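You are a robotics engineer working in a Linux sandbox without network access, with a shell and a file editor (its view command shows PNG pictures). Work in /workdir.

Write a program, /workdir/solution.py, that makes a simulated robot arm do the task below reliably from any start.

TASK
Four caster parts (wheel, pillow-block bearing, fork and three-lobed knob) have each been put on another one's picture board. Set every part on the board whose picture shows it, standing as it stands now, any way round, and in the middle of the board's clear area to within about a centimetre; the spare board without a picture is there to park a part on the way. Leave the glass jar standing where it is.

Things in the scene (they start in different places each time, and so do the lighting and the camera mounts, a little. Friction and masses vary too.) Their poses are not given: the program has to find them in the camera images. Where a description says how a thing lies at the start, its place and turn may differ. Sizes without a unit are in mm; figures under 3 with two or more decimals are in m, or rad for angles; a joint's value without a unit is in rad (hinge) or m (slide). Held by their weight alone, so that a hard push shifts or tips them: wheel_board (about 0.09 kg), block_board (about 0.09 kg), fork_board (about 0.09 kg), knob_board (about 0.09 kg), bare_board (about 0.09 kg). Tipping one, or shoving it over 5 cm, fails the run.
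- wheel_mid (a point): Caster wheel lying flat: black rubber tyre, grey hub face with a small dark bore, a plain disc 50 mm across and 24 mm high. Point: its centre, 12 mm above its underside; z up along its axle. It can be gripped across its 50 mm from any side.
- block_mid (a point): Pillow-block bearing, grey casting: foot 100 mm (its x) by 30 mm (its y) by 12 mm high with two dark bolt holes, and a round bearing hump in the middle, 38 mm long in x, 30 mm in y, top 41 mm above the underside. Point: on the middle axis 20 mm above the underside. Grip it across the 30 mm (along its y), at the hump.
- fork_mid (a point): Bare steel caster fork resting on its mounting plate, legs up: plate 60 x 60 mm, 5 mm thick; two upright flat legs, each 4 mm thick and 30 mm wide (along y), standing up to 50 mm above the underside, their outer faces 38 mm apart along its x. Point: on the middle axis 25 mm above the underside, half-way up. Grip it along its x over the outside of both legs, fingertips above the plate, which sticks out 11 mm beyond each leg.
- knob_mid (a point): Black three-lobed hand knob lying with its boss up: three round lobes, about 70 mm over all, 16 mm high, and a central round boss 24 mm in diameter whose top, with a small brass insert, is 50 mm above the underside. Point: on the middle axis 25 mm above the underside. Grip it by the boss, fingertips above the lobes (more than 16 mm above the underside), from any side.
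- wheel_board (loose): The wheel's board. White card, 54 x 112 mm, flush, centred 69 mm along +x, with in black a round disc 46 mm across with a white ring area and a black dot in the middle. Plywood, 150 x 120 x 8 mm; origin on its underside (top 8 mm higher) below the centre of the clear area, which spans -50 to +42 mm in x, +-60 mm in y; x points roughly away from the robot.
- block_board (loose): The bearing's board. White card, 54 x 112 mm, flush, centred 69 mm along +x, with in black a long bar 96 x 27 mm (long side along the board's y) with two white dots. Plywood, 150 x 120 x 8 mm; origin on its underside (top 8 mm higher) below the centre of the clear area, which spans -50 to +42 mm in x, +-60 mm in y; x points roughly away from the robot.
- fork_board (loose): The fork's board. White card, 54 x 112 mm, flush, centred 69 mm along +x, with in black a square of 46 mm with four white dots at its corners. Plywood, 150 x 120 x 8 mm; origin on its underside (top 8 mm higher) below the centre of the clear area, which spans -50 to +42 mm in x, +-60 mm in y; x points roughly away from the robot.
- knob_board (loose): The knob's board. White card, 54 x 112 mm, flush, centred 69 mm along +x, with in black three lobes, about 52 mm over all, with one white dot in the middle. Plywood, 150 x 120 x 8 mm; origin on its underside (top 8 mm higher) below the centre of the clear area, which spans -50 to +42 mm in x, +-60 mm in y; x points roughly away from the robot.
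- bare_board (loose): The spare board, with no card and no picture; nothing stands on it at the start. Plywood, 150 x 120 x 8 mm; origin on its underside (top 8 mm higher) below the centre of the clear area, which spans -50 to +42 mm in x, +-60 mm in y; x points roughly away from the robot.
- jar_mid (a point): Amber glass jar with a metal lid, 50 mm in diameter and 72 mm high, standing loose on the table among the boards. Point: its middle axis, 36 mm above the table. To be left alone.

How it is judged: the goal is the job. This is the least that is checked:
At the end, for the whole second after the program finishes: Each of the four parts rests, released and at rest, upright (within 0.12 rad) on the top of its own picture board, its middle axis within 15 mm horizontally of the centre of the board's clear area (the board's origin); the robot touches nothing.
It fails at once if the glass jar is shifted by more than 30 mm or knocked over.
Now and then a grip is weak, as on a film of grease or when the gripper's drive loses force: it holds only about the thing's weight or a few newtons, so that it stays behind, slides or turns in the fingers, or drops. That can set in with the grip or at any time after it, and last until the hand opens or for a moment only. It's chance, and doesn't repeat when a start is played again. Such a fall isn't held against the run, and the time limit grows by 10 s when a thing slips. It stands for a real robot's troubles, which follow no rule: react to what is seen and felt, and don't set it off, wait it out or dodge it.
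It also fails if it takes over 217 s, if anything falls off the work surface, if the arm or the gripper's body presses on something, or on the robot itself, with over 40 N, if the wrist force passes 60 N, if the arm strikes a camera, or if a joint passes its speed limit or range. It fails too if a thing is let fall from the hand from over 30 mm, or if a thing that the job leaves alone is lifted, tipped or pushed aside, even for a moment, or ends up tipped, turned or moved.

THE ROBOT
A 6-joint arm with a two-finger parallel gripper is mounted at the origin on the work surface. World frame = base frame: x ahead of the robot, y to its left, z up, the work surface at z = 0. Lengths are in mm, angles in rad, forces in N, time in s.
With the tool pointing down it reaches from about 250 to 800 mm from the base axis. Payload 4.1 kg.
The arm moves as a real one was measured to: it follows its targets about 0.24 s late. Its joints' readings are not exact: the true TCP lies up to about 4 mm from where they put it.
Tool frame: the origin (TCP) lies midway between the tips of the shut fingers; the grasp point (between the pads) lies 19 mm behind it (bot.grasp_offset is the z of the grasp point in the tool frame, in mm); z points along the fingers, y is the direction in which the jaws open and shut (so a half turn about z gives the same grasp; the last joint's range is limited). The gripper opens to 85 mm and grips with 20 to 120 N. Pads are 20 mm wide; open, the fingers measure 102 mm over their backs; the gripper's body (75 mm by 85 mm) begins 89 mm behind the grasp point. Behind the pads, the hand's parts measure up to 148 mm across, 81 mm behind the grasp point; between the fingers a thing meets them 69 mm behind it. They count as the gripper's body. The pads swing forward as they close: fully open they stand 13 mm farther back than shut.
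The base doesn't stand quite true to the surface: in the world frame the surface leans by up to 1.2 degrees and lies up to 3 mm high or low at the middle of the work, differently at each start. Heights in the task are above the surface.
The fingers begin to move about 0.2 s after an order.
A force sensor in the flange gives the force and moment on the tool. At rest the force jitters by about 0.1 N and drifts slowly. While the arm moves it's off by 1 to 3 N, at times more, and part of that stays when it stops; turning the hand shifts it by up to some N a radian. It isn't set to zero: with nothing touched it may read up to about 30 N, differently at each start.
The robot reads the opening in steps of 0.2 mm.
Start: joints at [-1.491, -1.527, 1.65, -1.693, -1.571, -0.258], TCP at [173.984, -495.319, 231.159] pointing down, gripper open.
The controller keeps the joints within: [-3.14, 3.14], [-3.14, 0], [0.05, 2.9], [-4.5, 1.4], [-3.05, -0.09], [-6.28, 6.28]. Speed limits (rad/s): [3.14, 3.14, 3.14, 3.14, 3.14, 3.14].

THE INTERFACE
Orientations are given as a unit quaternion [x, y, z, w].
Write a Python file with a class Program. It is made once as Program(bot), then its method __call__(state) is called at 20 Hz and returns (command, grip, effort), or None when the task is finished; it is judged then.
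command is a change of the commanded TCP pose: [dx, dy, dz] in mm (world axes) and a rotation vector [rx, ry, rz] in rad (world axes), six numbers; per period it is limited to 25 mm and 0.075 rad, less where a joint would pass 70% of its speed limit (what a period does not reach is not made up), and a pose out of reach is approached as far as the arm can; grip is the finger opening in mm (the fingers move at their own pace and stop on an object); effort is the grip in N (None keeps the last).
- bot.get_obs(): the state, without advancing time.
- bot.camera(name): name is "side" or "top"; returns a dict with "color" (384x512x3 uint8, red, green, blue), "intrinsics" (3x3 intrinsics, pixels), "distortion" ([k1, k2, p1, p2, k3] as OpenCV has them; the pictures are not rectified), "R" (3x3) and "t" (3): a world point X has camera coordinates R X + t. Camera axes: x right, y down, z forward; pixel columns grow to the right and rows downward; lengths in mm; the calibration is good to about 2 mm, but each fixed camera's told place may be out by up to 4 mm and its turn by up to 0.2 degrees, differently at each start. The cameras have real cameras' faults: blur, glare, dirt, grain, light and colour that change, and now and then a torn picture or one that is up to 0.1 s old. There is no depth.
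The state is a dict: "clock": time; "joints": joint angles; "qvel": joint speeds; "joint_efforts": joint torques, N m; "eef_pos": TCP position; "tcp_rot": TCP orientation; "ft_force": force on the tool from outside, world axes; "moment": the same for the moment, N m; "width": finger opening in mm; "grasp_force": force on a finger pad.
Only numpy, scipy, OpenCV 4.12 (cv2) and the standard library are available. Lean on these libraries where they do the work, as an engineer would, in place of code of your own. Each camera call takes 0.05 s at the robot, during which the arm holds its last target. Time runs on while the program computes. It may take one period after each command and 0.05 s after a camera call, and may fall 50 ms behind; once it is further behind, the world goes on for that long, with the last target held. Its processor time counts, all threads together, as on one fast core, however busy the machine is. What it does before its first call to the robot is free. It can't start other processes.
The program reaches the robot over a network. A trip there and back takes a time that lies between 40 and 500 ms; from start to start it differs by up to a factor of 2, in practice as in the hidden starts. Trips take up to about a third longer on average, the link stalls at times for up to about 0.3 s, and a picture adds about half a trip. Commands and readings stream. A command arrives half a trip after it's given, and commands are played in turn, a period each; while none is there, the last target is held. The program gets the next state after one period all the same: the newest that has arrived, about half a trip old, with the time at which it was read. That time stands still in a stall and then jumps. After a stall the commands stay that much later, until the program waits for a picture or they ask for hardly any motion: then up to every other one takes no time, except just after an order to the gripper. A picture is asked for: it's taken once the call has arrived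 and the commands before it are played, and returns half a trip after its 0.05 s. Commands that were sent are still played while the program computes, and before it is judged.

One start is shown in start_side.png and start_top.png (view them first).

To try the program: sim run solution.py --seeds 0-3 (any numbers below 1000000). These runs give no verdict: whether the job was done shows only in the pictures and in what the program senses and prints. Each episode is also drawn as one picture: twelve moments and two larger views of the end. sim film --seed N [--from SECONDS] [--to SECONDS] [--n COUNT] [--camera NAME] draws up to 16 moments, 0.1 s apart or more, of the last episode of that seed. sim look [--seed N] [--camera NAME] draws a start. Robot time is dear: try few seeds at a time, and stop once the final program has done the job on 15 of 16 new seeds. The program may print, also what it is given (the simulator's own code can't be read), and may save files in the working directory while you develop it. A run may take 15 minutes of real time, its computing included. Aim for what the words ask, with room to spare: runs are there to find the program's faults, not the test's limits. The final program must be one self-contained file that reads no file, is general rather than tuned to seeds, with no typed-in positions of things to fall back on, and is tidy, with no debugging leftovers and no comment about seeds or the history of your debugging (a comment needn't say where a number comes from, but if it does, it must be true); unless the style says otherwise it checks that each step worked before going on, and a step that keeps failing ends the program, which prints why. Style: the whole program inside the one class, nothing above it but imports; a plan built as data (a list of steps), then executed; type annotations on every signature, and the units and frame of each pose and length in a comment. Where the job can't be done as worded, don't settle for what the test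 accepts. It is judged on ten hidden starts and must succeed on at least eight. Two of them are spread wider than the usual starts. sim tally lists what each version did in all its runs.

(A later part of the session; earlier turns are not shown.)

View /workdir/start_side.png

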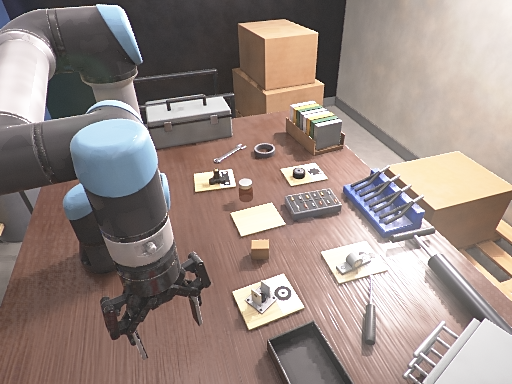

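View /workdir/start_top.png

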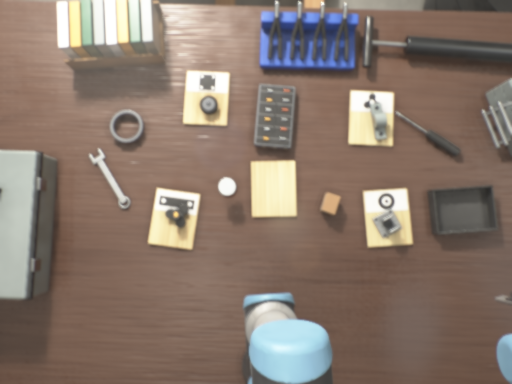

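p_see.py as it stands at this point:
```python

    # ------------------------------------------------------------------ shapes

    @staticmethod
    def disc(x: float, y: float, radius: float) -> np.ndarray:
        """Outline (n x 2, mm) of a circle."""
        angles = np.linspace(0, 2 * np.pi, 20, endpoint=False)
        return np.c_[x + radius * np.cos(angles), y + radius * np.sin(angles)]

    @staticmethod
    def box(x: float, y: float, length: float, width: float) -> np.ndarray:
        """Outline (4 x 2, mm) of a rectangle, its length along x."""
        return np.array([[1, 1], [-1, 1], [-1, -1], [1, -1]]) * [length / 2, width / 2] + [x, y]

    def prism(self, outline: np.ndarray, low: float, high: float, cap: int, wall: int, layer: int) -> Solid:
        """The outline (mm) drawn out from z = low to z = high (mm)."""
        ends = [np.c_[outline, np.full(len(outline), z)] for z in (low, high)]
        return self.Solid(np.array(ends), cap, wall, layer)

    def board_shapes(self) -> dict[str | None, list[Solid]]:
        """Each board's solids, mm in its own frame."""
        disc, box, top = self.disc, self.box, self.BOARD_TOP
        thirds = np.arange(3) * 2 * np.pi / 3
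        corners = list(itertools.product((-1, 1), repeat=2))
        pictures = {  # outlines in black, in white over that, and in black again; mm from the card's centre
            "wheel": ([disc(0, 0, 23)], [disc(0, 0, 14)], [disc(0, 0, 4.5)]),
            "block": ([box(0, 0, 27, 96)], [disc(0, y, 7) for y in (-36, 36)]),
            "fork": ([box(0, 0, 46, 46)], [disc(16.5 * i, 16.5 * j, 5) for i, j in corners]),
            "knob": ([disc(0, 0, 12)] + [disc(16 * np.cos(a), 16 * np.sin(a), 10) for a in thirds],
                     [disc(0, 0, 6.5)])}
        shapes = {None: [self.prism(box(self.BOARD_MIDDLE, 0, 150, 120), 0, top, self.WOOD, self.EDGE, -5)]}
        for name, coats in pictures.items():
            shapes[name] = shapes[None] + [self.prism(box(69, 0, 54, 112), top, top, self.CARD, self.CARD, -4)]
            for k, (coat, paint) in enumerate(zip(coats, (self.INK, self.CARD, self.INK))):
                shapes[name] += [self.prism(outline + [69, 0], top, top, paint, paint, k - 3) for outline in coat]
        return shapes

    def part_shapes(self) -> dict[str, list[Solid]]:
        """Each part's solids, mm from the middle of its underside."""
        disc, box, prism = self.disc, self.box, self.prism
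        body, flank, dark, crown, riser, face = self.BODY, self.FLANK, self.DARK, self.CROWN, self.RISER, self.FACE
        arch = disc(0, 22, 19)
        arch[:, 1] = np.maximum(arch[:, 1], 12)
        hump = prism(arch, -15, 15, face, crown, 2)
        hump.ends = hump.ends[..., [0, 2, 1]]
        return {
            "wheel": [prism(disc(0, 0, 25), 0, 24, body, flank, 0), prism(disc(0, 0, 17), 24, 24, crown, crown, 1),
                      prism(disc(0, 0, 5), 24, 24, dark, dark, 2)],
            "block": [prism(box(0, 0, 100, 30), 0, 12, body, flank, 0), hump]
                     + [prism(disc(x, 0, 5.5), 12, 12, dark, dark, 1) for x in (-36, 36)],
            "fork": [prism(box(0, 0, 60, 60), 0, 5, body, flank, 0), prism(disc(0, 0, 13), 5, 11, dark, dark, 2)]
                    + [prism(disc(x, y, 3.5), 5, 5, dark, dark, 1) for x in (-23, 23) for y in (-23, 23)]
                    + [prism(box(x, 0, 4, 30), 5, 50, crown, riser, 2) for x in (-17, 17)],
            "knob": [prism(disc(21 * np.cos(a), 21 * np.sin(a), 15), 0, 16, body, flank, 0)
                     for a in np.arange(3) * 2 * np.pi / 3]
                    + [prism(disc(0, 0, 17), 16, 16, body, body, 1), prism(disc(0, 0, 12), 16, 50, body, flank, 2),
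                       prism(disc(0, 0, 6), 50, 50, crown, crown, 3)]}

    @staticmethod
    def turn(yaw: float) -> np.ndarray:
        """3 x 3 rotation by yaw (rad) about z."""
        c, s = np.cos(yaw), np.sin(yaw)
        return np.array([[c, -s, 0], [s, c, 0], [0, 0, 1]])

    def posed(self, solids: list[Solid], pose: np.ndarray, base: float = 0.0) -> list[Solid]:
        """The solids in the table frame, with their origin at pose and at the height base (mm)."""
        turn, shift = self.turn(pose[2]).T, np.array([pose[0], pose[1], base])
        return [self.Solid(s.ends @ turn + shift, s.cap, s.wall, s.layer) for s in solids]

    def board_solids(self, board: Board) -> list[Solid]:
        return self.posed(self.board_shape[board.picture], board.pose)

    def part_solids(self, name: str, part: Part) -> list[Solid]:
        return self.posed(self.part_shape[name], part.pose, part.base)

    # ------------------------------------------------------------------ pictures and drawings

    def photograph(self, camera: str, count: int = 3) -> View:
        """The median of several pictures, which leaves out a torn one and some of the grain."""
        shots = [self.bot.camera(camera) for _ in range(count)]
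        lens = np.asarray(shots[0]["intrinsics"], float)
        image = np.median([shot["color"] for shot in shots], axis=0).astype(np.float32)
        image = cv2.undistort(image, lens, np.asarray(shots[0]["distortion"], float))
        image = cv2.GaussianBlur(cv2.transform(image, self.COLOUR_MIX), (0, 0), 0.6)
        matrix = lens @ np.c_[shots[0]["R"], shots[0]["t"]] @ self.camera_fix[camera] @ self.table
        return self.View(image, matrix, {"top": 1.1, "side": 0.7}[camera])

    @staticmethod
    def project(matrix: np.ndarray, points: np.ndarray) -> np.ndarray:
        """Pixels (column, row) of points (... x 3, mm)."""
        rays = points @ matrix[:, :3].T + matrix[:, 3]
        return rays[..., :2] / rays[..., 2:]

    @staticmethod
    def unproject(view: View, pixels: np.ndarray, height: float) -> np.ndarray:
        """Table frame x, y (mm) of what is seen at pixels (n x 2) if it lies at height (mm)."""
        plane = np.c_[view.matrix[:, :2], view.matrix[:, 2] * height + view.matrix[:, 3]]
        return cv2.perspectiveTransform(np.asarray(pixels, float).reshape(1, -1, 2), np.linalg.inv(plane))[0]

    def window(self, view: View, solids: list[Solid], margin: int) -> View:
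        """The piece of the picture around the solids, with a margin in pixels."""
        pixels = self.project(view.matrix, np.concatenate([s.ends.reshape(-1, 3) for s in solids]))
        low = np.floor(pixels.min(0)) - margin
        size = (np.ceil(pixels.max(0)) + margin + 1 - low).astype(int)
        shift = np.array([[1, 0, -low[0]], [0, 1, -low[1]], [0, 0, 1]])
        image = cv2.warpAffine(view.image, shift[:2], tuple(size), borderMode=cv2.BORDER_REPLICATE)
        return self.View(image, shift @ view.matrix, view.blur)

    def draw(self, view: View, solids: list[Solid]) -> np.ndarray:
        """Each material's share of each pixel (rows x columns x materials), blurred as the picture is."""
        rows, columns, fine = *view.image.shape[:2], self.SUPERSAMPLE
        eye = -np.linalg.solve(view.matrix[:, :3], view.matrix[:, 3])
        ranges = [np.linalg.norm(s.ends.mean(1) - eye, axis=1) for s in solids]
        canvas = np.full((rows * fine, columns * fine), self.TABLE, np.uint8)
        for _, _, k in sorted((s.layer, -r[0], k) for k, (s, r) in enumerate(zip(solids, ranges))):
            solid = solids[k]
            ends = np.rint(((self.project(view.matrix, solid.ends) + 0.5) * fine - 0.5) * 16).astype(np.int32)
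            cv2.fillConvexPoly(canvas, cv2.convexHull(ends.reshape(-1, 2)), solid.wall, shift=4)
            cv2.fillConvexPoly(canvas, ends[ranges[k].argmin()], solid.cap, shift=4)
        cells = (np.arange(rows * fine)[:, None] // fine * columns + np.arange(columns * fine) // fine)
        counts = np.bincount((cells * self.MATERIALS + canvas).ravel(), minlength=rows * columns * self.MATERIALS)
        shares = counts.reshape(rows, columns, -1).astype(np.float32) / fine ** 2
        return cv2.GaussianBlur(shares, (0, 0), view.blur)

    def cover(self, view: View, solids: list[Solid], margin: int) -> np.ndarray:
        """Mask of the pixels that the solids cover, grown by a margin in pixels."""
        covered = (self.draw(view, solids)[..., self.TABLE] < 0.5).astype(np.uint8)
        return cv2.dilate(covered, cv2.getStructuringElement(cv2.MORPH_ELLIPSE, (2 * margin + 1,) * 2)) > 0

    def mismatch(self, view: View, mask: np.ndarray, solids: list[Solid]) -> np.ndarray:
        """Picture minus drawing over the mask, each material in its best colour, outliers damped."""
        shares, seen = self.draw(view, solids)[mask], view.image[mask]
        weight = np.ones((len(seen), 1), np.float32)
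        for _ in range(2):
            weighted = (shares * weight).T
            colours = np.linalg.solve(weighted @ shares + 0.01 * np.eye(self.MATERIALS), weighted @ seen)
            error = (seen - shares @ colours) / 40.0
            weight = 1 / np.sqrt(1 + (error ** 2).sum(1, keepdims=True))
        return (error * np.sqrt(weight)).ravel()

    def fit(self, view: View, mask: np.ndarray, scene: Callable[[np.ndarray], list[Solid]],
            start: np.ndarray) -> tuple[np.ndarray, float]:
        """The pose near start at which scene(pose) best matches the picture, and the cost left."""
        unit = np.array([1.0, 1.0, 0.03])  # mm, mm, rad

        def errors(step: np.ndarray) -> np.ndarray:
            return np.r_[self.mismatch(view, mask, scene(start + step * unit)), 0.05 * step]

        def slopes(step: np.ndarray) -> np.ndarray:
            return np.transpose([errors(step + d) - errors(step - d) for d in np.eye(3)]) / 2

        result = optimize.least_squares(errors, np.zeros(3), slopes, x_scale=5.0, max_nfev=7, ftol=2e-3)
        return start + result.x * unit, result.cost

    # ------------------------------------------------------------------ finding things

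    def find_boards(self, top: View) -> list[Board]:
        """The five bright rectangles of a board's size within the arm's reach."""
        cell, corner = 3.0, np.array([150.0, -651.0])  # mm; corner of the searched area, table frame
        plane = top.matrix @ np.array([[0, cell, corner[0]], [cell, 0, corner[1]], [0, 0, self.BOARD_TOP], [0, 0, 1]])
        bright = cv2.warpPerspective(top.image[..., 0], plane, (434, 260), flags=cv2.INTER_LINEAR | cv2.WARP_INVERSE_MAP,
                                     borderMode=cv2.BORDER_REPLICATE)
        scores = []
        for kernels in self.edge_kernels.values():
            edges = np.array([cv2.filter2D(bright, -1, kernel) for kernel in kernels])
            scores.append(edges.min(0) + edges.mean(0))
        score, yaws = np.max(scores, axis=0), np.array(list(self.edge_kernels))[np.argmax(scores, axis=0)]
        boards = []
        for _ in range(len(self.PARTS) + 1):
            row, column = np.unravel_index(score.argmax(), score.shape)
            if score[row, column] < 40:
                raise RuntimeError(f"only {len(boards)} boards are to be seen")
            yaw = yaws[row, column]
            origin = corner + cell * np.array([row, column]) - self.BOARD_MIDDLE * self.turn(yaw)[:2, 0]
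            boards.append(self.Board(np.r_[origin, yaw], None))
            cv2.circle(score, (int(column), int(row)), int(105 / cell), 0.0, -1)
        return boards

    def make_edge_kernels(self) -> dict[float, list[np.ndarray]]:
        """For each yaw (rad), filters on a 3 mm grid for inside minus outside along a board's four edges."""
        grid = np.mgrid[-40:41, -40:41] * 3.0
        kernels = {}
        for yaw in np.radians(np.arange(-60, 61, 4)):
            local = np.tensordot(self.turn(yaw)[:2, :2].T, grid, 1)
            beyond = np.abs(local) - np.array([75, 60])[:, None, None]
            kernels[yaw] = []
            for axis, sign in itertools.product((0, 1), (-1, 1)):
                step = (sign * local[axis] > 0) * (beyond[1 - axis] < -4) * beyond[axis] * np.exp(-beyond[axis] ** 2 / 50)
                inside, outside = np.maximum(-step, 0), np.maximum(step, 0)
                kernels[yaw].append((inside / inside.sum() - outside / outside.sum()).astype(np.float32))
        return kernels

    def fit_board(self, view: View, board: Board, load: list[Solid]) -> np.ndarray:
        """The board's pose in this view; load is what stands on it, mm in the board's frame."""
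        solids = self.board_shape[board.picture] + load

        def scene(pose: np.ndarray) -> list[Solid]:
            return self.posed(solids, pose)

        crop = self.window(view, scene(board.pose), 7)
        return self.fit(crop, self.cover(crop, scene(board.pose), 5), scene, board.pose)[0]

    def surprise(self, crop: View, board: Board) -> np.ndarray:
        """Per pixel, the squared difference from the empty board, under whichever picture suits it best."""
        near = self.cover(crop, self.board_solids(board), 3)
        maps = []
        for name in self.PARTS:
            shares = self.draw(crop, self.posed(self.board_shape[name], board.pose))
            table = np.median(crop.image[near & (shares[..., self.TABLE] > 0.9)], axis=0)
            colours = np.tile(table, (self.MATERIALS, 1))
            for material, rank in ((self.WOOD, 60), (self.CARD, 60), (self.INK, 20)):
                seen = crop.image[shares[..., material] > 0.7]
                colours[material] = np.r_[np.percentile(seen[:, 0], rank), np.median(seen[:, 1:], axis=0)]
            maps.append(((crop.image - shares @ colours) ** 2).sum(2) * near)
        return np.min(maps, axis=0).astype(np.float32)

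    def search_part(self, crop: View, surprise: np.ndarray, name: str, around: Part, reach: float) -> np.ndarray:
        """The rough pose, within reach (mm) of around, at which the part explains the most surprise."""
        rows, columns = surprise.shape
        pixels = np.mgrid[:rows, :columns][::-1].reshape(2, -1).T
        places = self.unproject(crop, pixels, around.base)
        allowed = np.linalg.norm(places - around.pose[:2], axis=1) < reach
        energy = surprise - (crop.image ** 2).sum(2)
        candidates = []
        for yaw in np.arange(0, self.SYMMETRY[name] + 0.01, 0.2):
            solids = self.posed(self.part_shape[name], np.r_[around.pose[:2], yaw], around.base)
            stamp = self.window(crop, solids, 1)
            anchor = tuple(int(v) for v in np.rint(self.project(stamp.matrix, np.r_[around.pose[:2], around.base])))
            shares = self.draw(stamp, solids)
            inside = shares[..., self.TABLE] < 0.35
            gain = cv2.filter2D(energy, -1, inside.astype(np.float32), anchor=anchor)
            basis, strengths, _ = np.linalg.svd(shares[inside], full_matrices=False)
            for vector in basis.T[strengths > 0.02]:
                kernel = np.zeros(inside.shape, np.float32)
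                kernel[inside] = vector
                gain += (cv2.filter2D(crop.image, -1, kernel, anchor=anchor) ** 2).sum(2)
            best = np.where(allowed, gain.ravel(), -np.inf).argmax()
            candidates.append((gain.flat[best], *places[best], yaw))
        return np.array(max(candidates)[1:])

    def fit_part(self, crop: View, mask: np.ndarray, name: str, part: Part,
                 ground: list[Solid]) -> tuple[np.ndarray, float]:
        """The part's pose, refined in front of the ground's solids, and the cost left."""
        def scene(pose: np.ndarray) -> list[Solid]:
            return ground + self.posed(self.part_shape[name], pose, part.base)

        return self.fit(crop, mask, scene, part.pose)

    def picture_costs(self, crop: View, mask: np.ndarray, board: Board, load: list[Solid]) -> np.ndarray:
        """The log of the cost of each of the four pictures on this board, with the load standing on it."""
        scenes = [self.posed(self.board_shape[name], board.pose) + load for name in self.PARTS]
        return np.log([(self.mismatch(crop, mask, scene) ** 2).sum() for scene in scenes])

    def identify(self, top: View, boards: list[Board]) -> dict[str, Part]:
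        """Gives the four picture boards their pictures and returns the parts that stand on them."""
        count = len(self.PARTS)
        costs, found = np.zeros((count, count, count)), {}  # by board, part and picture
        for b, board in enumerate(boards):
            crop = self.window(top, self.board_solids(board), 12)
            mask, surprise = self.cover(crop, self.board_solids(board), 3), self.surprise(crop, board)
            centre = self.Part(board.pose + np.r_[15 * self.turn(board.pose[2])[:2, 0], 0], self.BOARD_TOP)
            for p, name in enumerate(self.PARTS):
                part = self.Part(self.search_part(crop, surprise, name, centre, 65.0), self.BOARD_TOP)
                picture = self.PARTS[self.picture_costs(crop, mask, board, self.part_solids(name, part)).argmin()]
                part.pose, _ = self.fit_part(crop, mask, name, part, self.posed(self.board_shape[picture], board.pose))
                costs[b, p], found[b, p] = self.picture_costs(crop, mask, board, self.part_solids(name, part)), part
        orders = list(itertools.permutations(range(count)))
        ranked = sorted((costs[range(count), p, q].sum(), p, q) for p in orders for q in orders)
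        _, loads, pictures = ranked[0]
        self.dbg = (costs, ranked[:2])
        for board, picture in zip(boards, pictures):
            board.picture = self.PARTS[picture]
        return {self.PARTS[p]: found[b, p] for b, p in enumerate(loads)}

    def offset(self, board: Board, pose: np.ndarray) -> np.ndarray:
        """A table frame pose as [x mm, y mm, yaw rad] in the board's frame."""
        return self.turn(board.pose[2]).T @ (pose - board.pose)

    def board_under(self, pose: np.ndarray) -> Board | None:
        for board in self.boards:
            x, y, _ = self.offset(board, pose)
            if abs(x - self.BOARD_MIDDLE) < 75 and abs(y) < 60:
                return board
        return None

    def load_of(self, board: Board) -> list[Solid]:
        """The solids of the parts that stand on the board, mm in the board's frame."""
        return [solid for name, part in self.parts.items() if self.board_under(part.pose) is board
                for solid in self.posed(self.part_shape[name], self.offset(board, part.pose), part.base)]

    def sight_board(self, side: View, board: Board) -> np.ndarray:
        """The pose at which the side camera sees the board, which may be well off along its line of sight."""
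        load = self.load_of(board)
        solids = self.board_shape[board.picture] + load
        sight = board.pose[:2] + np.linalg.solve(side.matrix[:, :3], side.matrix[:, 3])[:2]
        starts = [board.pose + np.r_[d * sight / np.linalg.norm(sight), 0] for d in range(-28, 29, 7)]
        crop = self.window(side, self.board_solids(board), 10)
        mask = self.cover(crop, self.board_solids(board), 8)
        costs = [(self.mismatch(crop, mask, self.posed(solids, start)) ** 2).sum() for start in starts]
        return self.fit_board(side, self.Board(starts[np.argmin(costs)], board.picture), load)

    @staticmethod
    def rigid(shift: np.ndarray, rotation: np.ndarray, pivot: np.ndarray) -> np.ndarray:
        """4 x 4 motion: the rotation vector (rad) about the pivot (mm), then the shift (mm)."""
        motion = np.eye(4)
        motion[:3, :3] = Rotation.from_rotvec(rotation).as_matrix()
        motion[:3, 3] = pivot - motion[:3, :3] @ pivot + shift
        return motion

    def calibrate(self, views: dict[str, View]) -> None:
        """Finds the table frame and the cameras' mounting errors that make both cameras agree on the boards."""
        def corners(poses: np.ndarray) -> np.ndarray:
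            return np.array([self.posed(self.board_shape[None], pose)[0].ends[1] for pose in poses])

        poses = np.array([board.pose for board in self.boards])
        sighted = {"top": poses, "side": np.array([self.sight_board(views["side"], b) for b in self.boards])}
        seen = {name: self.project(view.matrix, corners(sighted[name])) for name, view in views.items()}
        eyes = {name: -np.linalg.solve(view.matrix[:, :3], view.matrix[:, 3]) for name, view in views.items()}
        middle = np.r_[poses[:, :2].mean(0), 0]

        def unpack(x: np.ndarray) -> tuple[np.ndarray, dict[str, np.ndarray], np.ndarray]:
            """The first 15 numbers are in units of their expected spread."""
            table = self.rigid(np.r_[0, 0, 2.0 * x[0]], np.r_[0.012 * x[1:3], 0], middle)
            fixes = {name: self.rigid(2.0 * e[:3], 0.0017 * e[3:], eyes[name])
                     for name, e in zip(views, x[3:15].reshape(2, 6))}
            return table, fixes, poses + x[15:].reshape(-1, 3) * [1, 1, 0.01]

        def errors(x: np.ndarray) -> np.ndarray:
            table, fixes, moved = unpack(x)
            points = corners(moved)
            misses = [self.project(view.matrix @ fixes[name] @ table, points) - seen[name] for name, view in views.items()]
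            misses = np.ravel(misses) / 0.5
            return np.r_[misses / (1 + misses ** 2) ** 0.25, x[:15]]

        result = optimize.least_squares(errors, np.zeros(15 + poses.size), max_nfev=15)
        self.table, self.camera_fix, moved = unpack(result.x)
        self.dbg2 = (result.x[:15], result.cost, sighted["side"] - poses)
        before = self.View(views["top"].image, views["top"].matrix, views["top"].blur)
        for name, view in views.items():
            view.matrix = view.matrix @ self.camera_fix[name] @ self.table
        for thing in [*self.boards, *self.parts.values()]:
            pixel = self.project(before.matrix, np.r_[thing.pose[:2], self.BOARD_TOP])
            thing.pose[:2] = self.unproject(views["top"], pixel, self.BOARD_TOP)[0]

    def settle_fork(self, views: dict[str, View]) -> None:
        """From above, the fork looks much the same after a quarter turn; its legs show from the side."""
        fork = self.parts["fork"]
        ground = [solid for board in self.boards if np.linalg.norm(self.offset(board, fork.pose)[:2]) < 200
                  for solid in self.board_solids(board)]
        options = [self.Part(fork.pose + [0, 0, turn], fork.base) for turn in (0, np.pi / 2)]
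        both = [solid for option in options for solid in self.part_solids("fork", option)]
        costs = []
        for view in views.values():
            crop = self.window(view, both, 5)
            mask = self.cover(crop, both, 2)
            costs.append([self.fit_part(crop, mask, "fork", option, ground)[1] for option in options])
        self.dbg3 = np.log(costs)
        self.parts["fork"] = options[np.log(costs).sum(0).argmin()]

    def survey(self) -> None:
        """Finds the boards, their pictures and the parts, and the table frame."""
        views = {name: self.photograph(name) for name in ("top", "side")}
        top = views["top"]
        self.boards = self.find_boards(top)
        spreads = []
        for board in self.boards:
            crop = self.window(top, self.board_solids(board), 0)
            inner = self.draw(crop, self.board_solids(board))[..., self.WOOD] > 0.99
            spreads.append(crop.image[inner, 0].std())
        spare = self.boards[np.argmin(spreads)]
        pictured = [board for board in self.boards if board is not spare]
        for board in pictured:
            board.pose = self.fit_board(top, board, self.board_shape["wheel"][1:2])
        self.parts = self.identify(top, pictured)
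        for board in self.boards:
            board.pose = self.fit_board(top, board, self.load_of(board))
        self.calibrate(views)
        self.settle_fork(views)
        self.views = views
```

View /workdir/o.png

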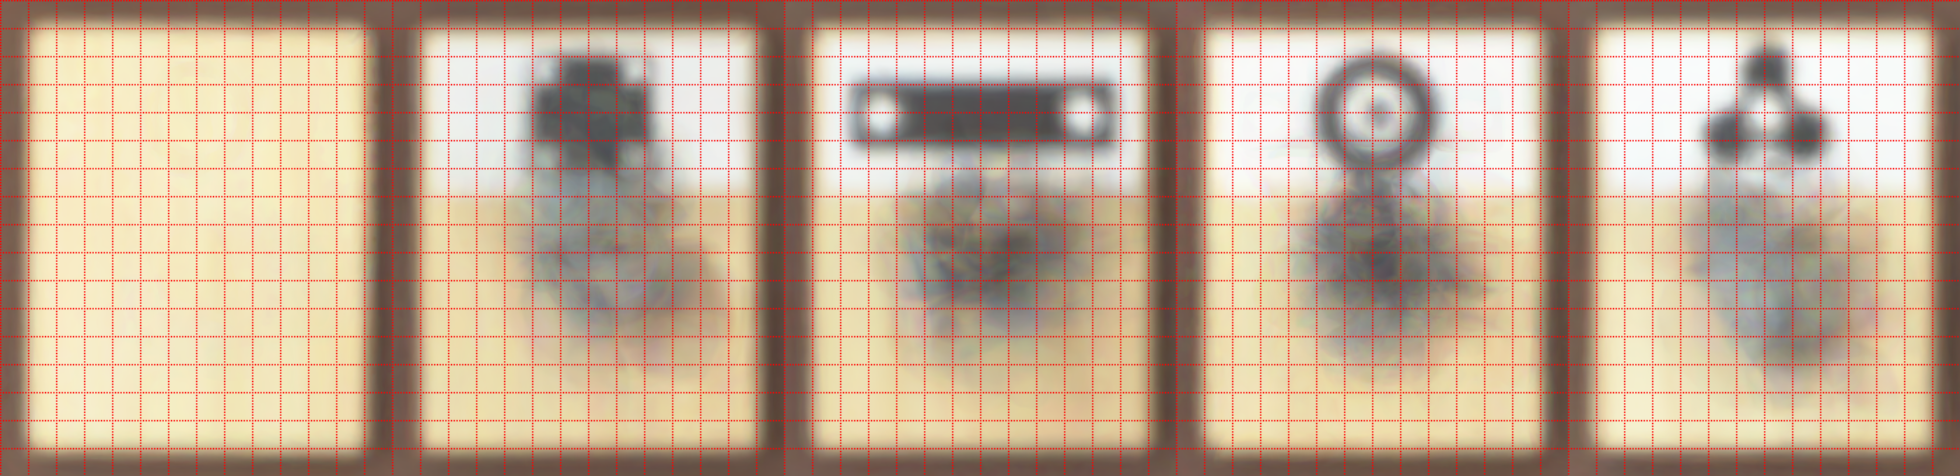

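```bash
cd /workdir; sed -i 's/def scene(pose: np.ndarray) -> list\[Solid\]/def scene(pose: np.ndarray) -> list[Program.Solid]/' p_see.py; cat p_head.py p_init.py p_see.py > per.py; export OMP_NUM_THREADS=1 OPENBLAS_NUM_THREADS=1; python3 off.py 0 24
```

```text
0 t3.8 k>w b>f f>b w>k margin 0.38 fork [0.07 0.85] yaw 18 cal 5.4 tab [-0.27  0.59  0.08] d [-5.32 -1.51]
1 t3.8 b>k f>b k>w w>f margin 0.32 fork [0.35 0.77] yaw 84 cal 9.1 tab [-0.72  0.01  0.65] d [  2.17 -13.75]
2 t3.9 b>w k>k f>b w>f margin 0.00 fork [0.21 0.68] yaw 16 cal 6.2 tab [-0.36  0.47 -0.43] d [-3.17 -0.38]
3 t3.9 f>w w>f b>k k>b margin 0.36 fork [0.24 0.84] yaw 48 cal 5.8 tab [-0.78  0.01 -0.57] d [-2.15 -5.21]
4 t4.1 w>f f>w b>k k>b margin 0.49 fork [0.14 0.56] yaw 30 cal 3.8 tab [ 0.51 -0.07  0.48] d [0.48 2.31]
5 t4.2 f>b k>w b>f w>k margin 0.31 fork [-0.02  0.51] yaw -11 cal 10.2 tab [-0.38  0.97 -0.22] d [ 0.71 -0.72]
6 t3.9 f>w k>b w>f b>k margin 0.46 fork [0.19 0.18] yaw -74 cal 2.8 tab [0.56 0.12 0.34] d [2.98 5.7 ]
7 t4.1 f>w k>b w>f b>k margin 0.49 fork [0.32 0.71] yaw -8 cal 4.4 tab [-0.2   0.63 -0.31] d [-2.34  2.73]
8 t3.8 w>k k>w f>b b>f margin 0.34 fork [0.13 0.91] yaw 15 cal 3.8 tab [-0.4  -0.17  0.23] d [-2.75 -6.35]
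9 t3.9 f>w w>k k>b b>f margin 0.11 fork [0.32 0.65] yaw -24 cal 6.5 tab [ 0.01 -0.3   0.39] d [-10.36  -2.08]
10 t3.9 f>w w>f b>k k>b margin 0.36 fork [0.23 0.62] yaw 25 cal 4.5 tab [0.61 0.33 0.46] d [-1.05  6.81]
11 t3.9 b>w f>k w>f k>b margin 0.07 fork [ 0.04 -0.07] yaw 86 cal 3.2 tab [-0.13 -0.08 -0.25] d [ 3.96 -0.56]
12 t3.9 b>k w>f f>w k>b margin 0.19 fork [0.36 0.78] yaw -57 cal 8.4 tab [-0.04 -0.44 -0.59] d [-5.98  1.38]
13 t4.0 w>k f>w k>b b>f margin 0.43 fork [0.25 0.73] yaw -2 cal 3.6 tab [-0.05  0.35  0.44] d [-5.65 -0.84]
14 t4.0 w>k f>w k>b b>f margin 0.27 fork [0.54 0.89] yaw 62 cal 6.6 tab [-0.57 -0.47 -0.37] d [-0.1 -6.9]
15 t4.1 w>k k>w f>f b>b margin 0.06 fork [-0.02 -0.07] yaw 16 cal 5.6 tab [-0.92  0.62 -0.15] d [-2.1  -8.45]
16 t3.8 w>k k>w b>f f>b margin 0.16 fork [0.14 0.42] yaw 63 cal 3.4 tab [ 0.44 -0.44 -0.07] d [1.9  4.49]
17 t3.8 f>b w>f b>k k>w margin 0.45 fork [0.18 0.3 ] yaw -69 cal 7.4 tab [-0.68  0.82 -0.16] d [ 3.16 -5.48]
18 t3.9 b>k k>w w>f f>b margin 0.21 fork [0.34 0.06] yaw -18 cal 7.3 tab [-0.    0.09 -0.58] d [-0.42  5.01]
19 t3.9 w>k f>w k>b b>f margin 0.41 fork [0.2  0.53] yaw -46 cal 5.3 tab [-0.74  0.58 -0.49] d [-1.66 -4.42]
20 t3.8 w>k b>f f>b k>w margin 0.56 fork [0.18 0.47] yaw 40 cal 8.0 tab [ 0.11 -0.8  -0.54] d [0.44 2.3 ]
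21 t4.0 w>k f>w k>b b>f margin 0.60 fork [0.15 0.73] yaw -12 cal 7.5 tab [-0.41 -0.36  0.52] d [-7.34 -8.25]
22 t4.3 b>k w>f k>b f>w margin 0.35 fork [0.22 0.94] yaw -17 cal 4.3 tab [ 0.14 -0.23  0.32] d [-1.33  0.18]
23 t3.8 k>w f>b b>k w>f margin 0.53 fork [0.06 0.7 ] yaw -6 cal 5.3 tab [ 0.03 -0.47 -0.34] d [-6.    1.95]
```

View /workdir/o0.png

View /workdir/o1.png

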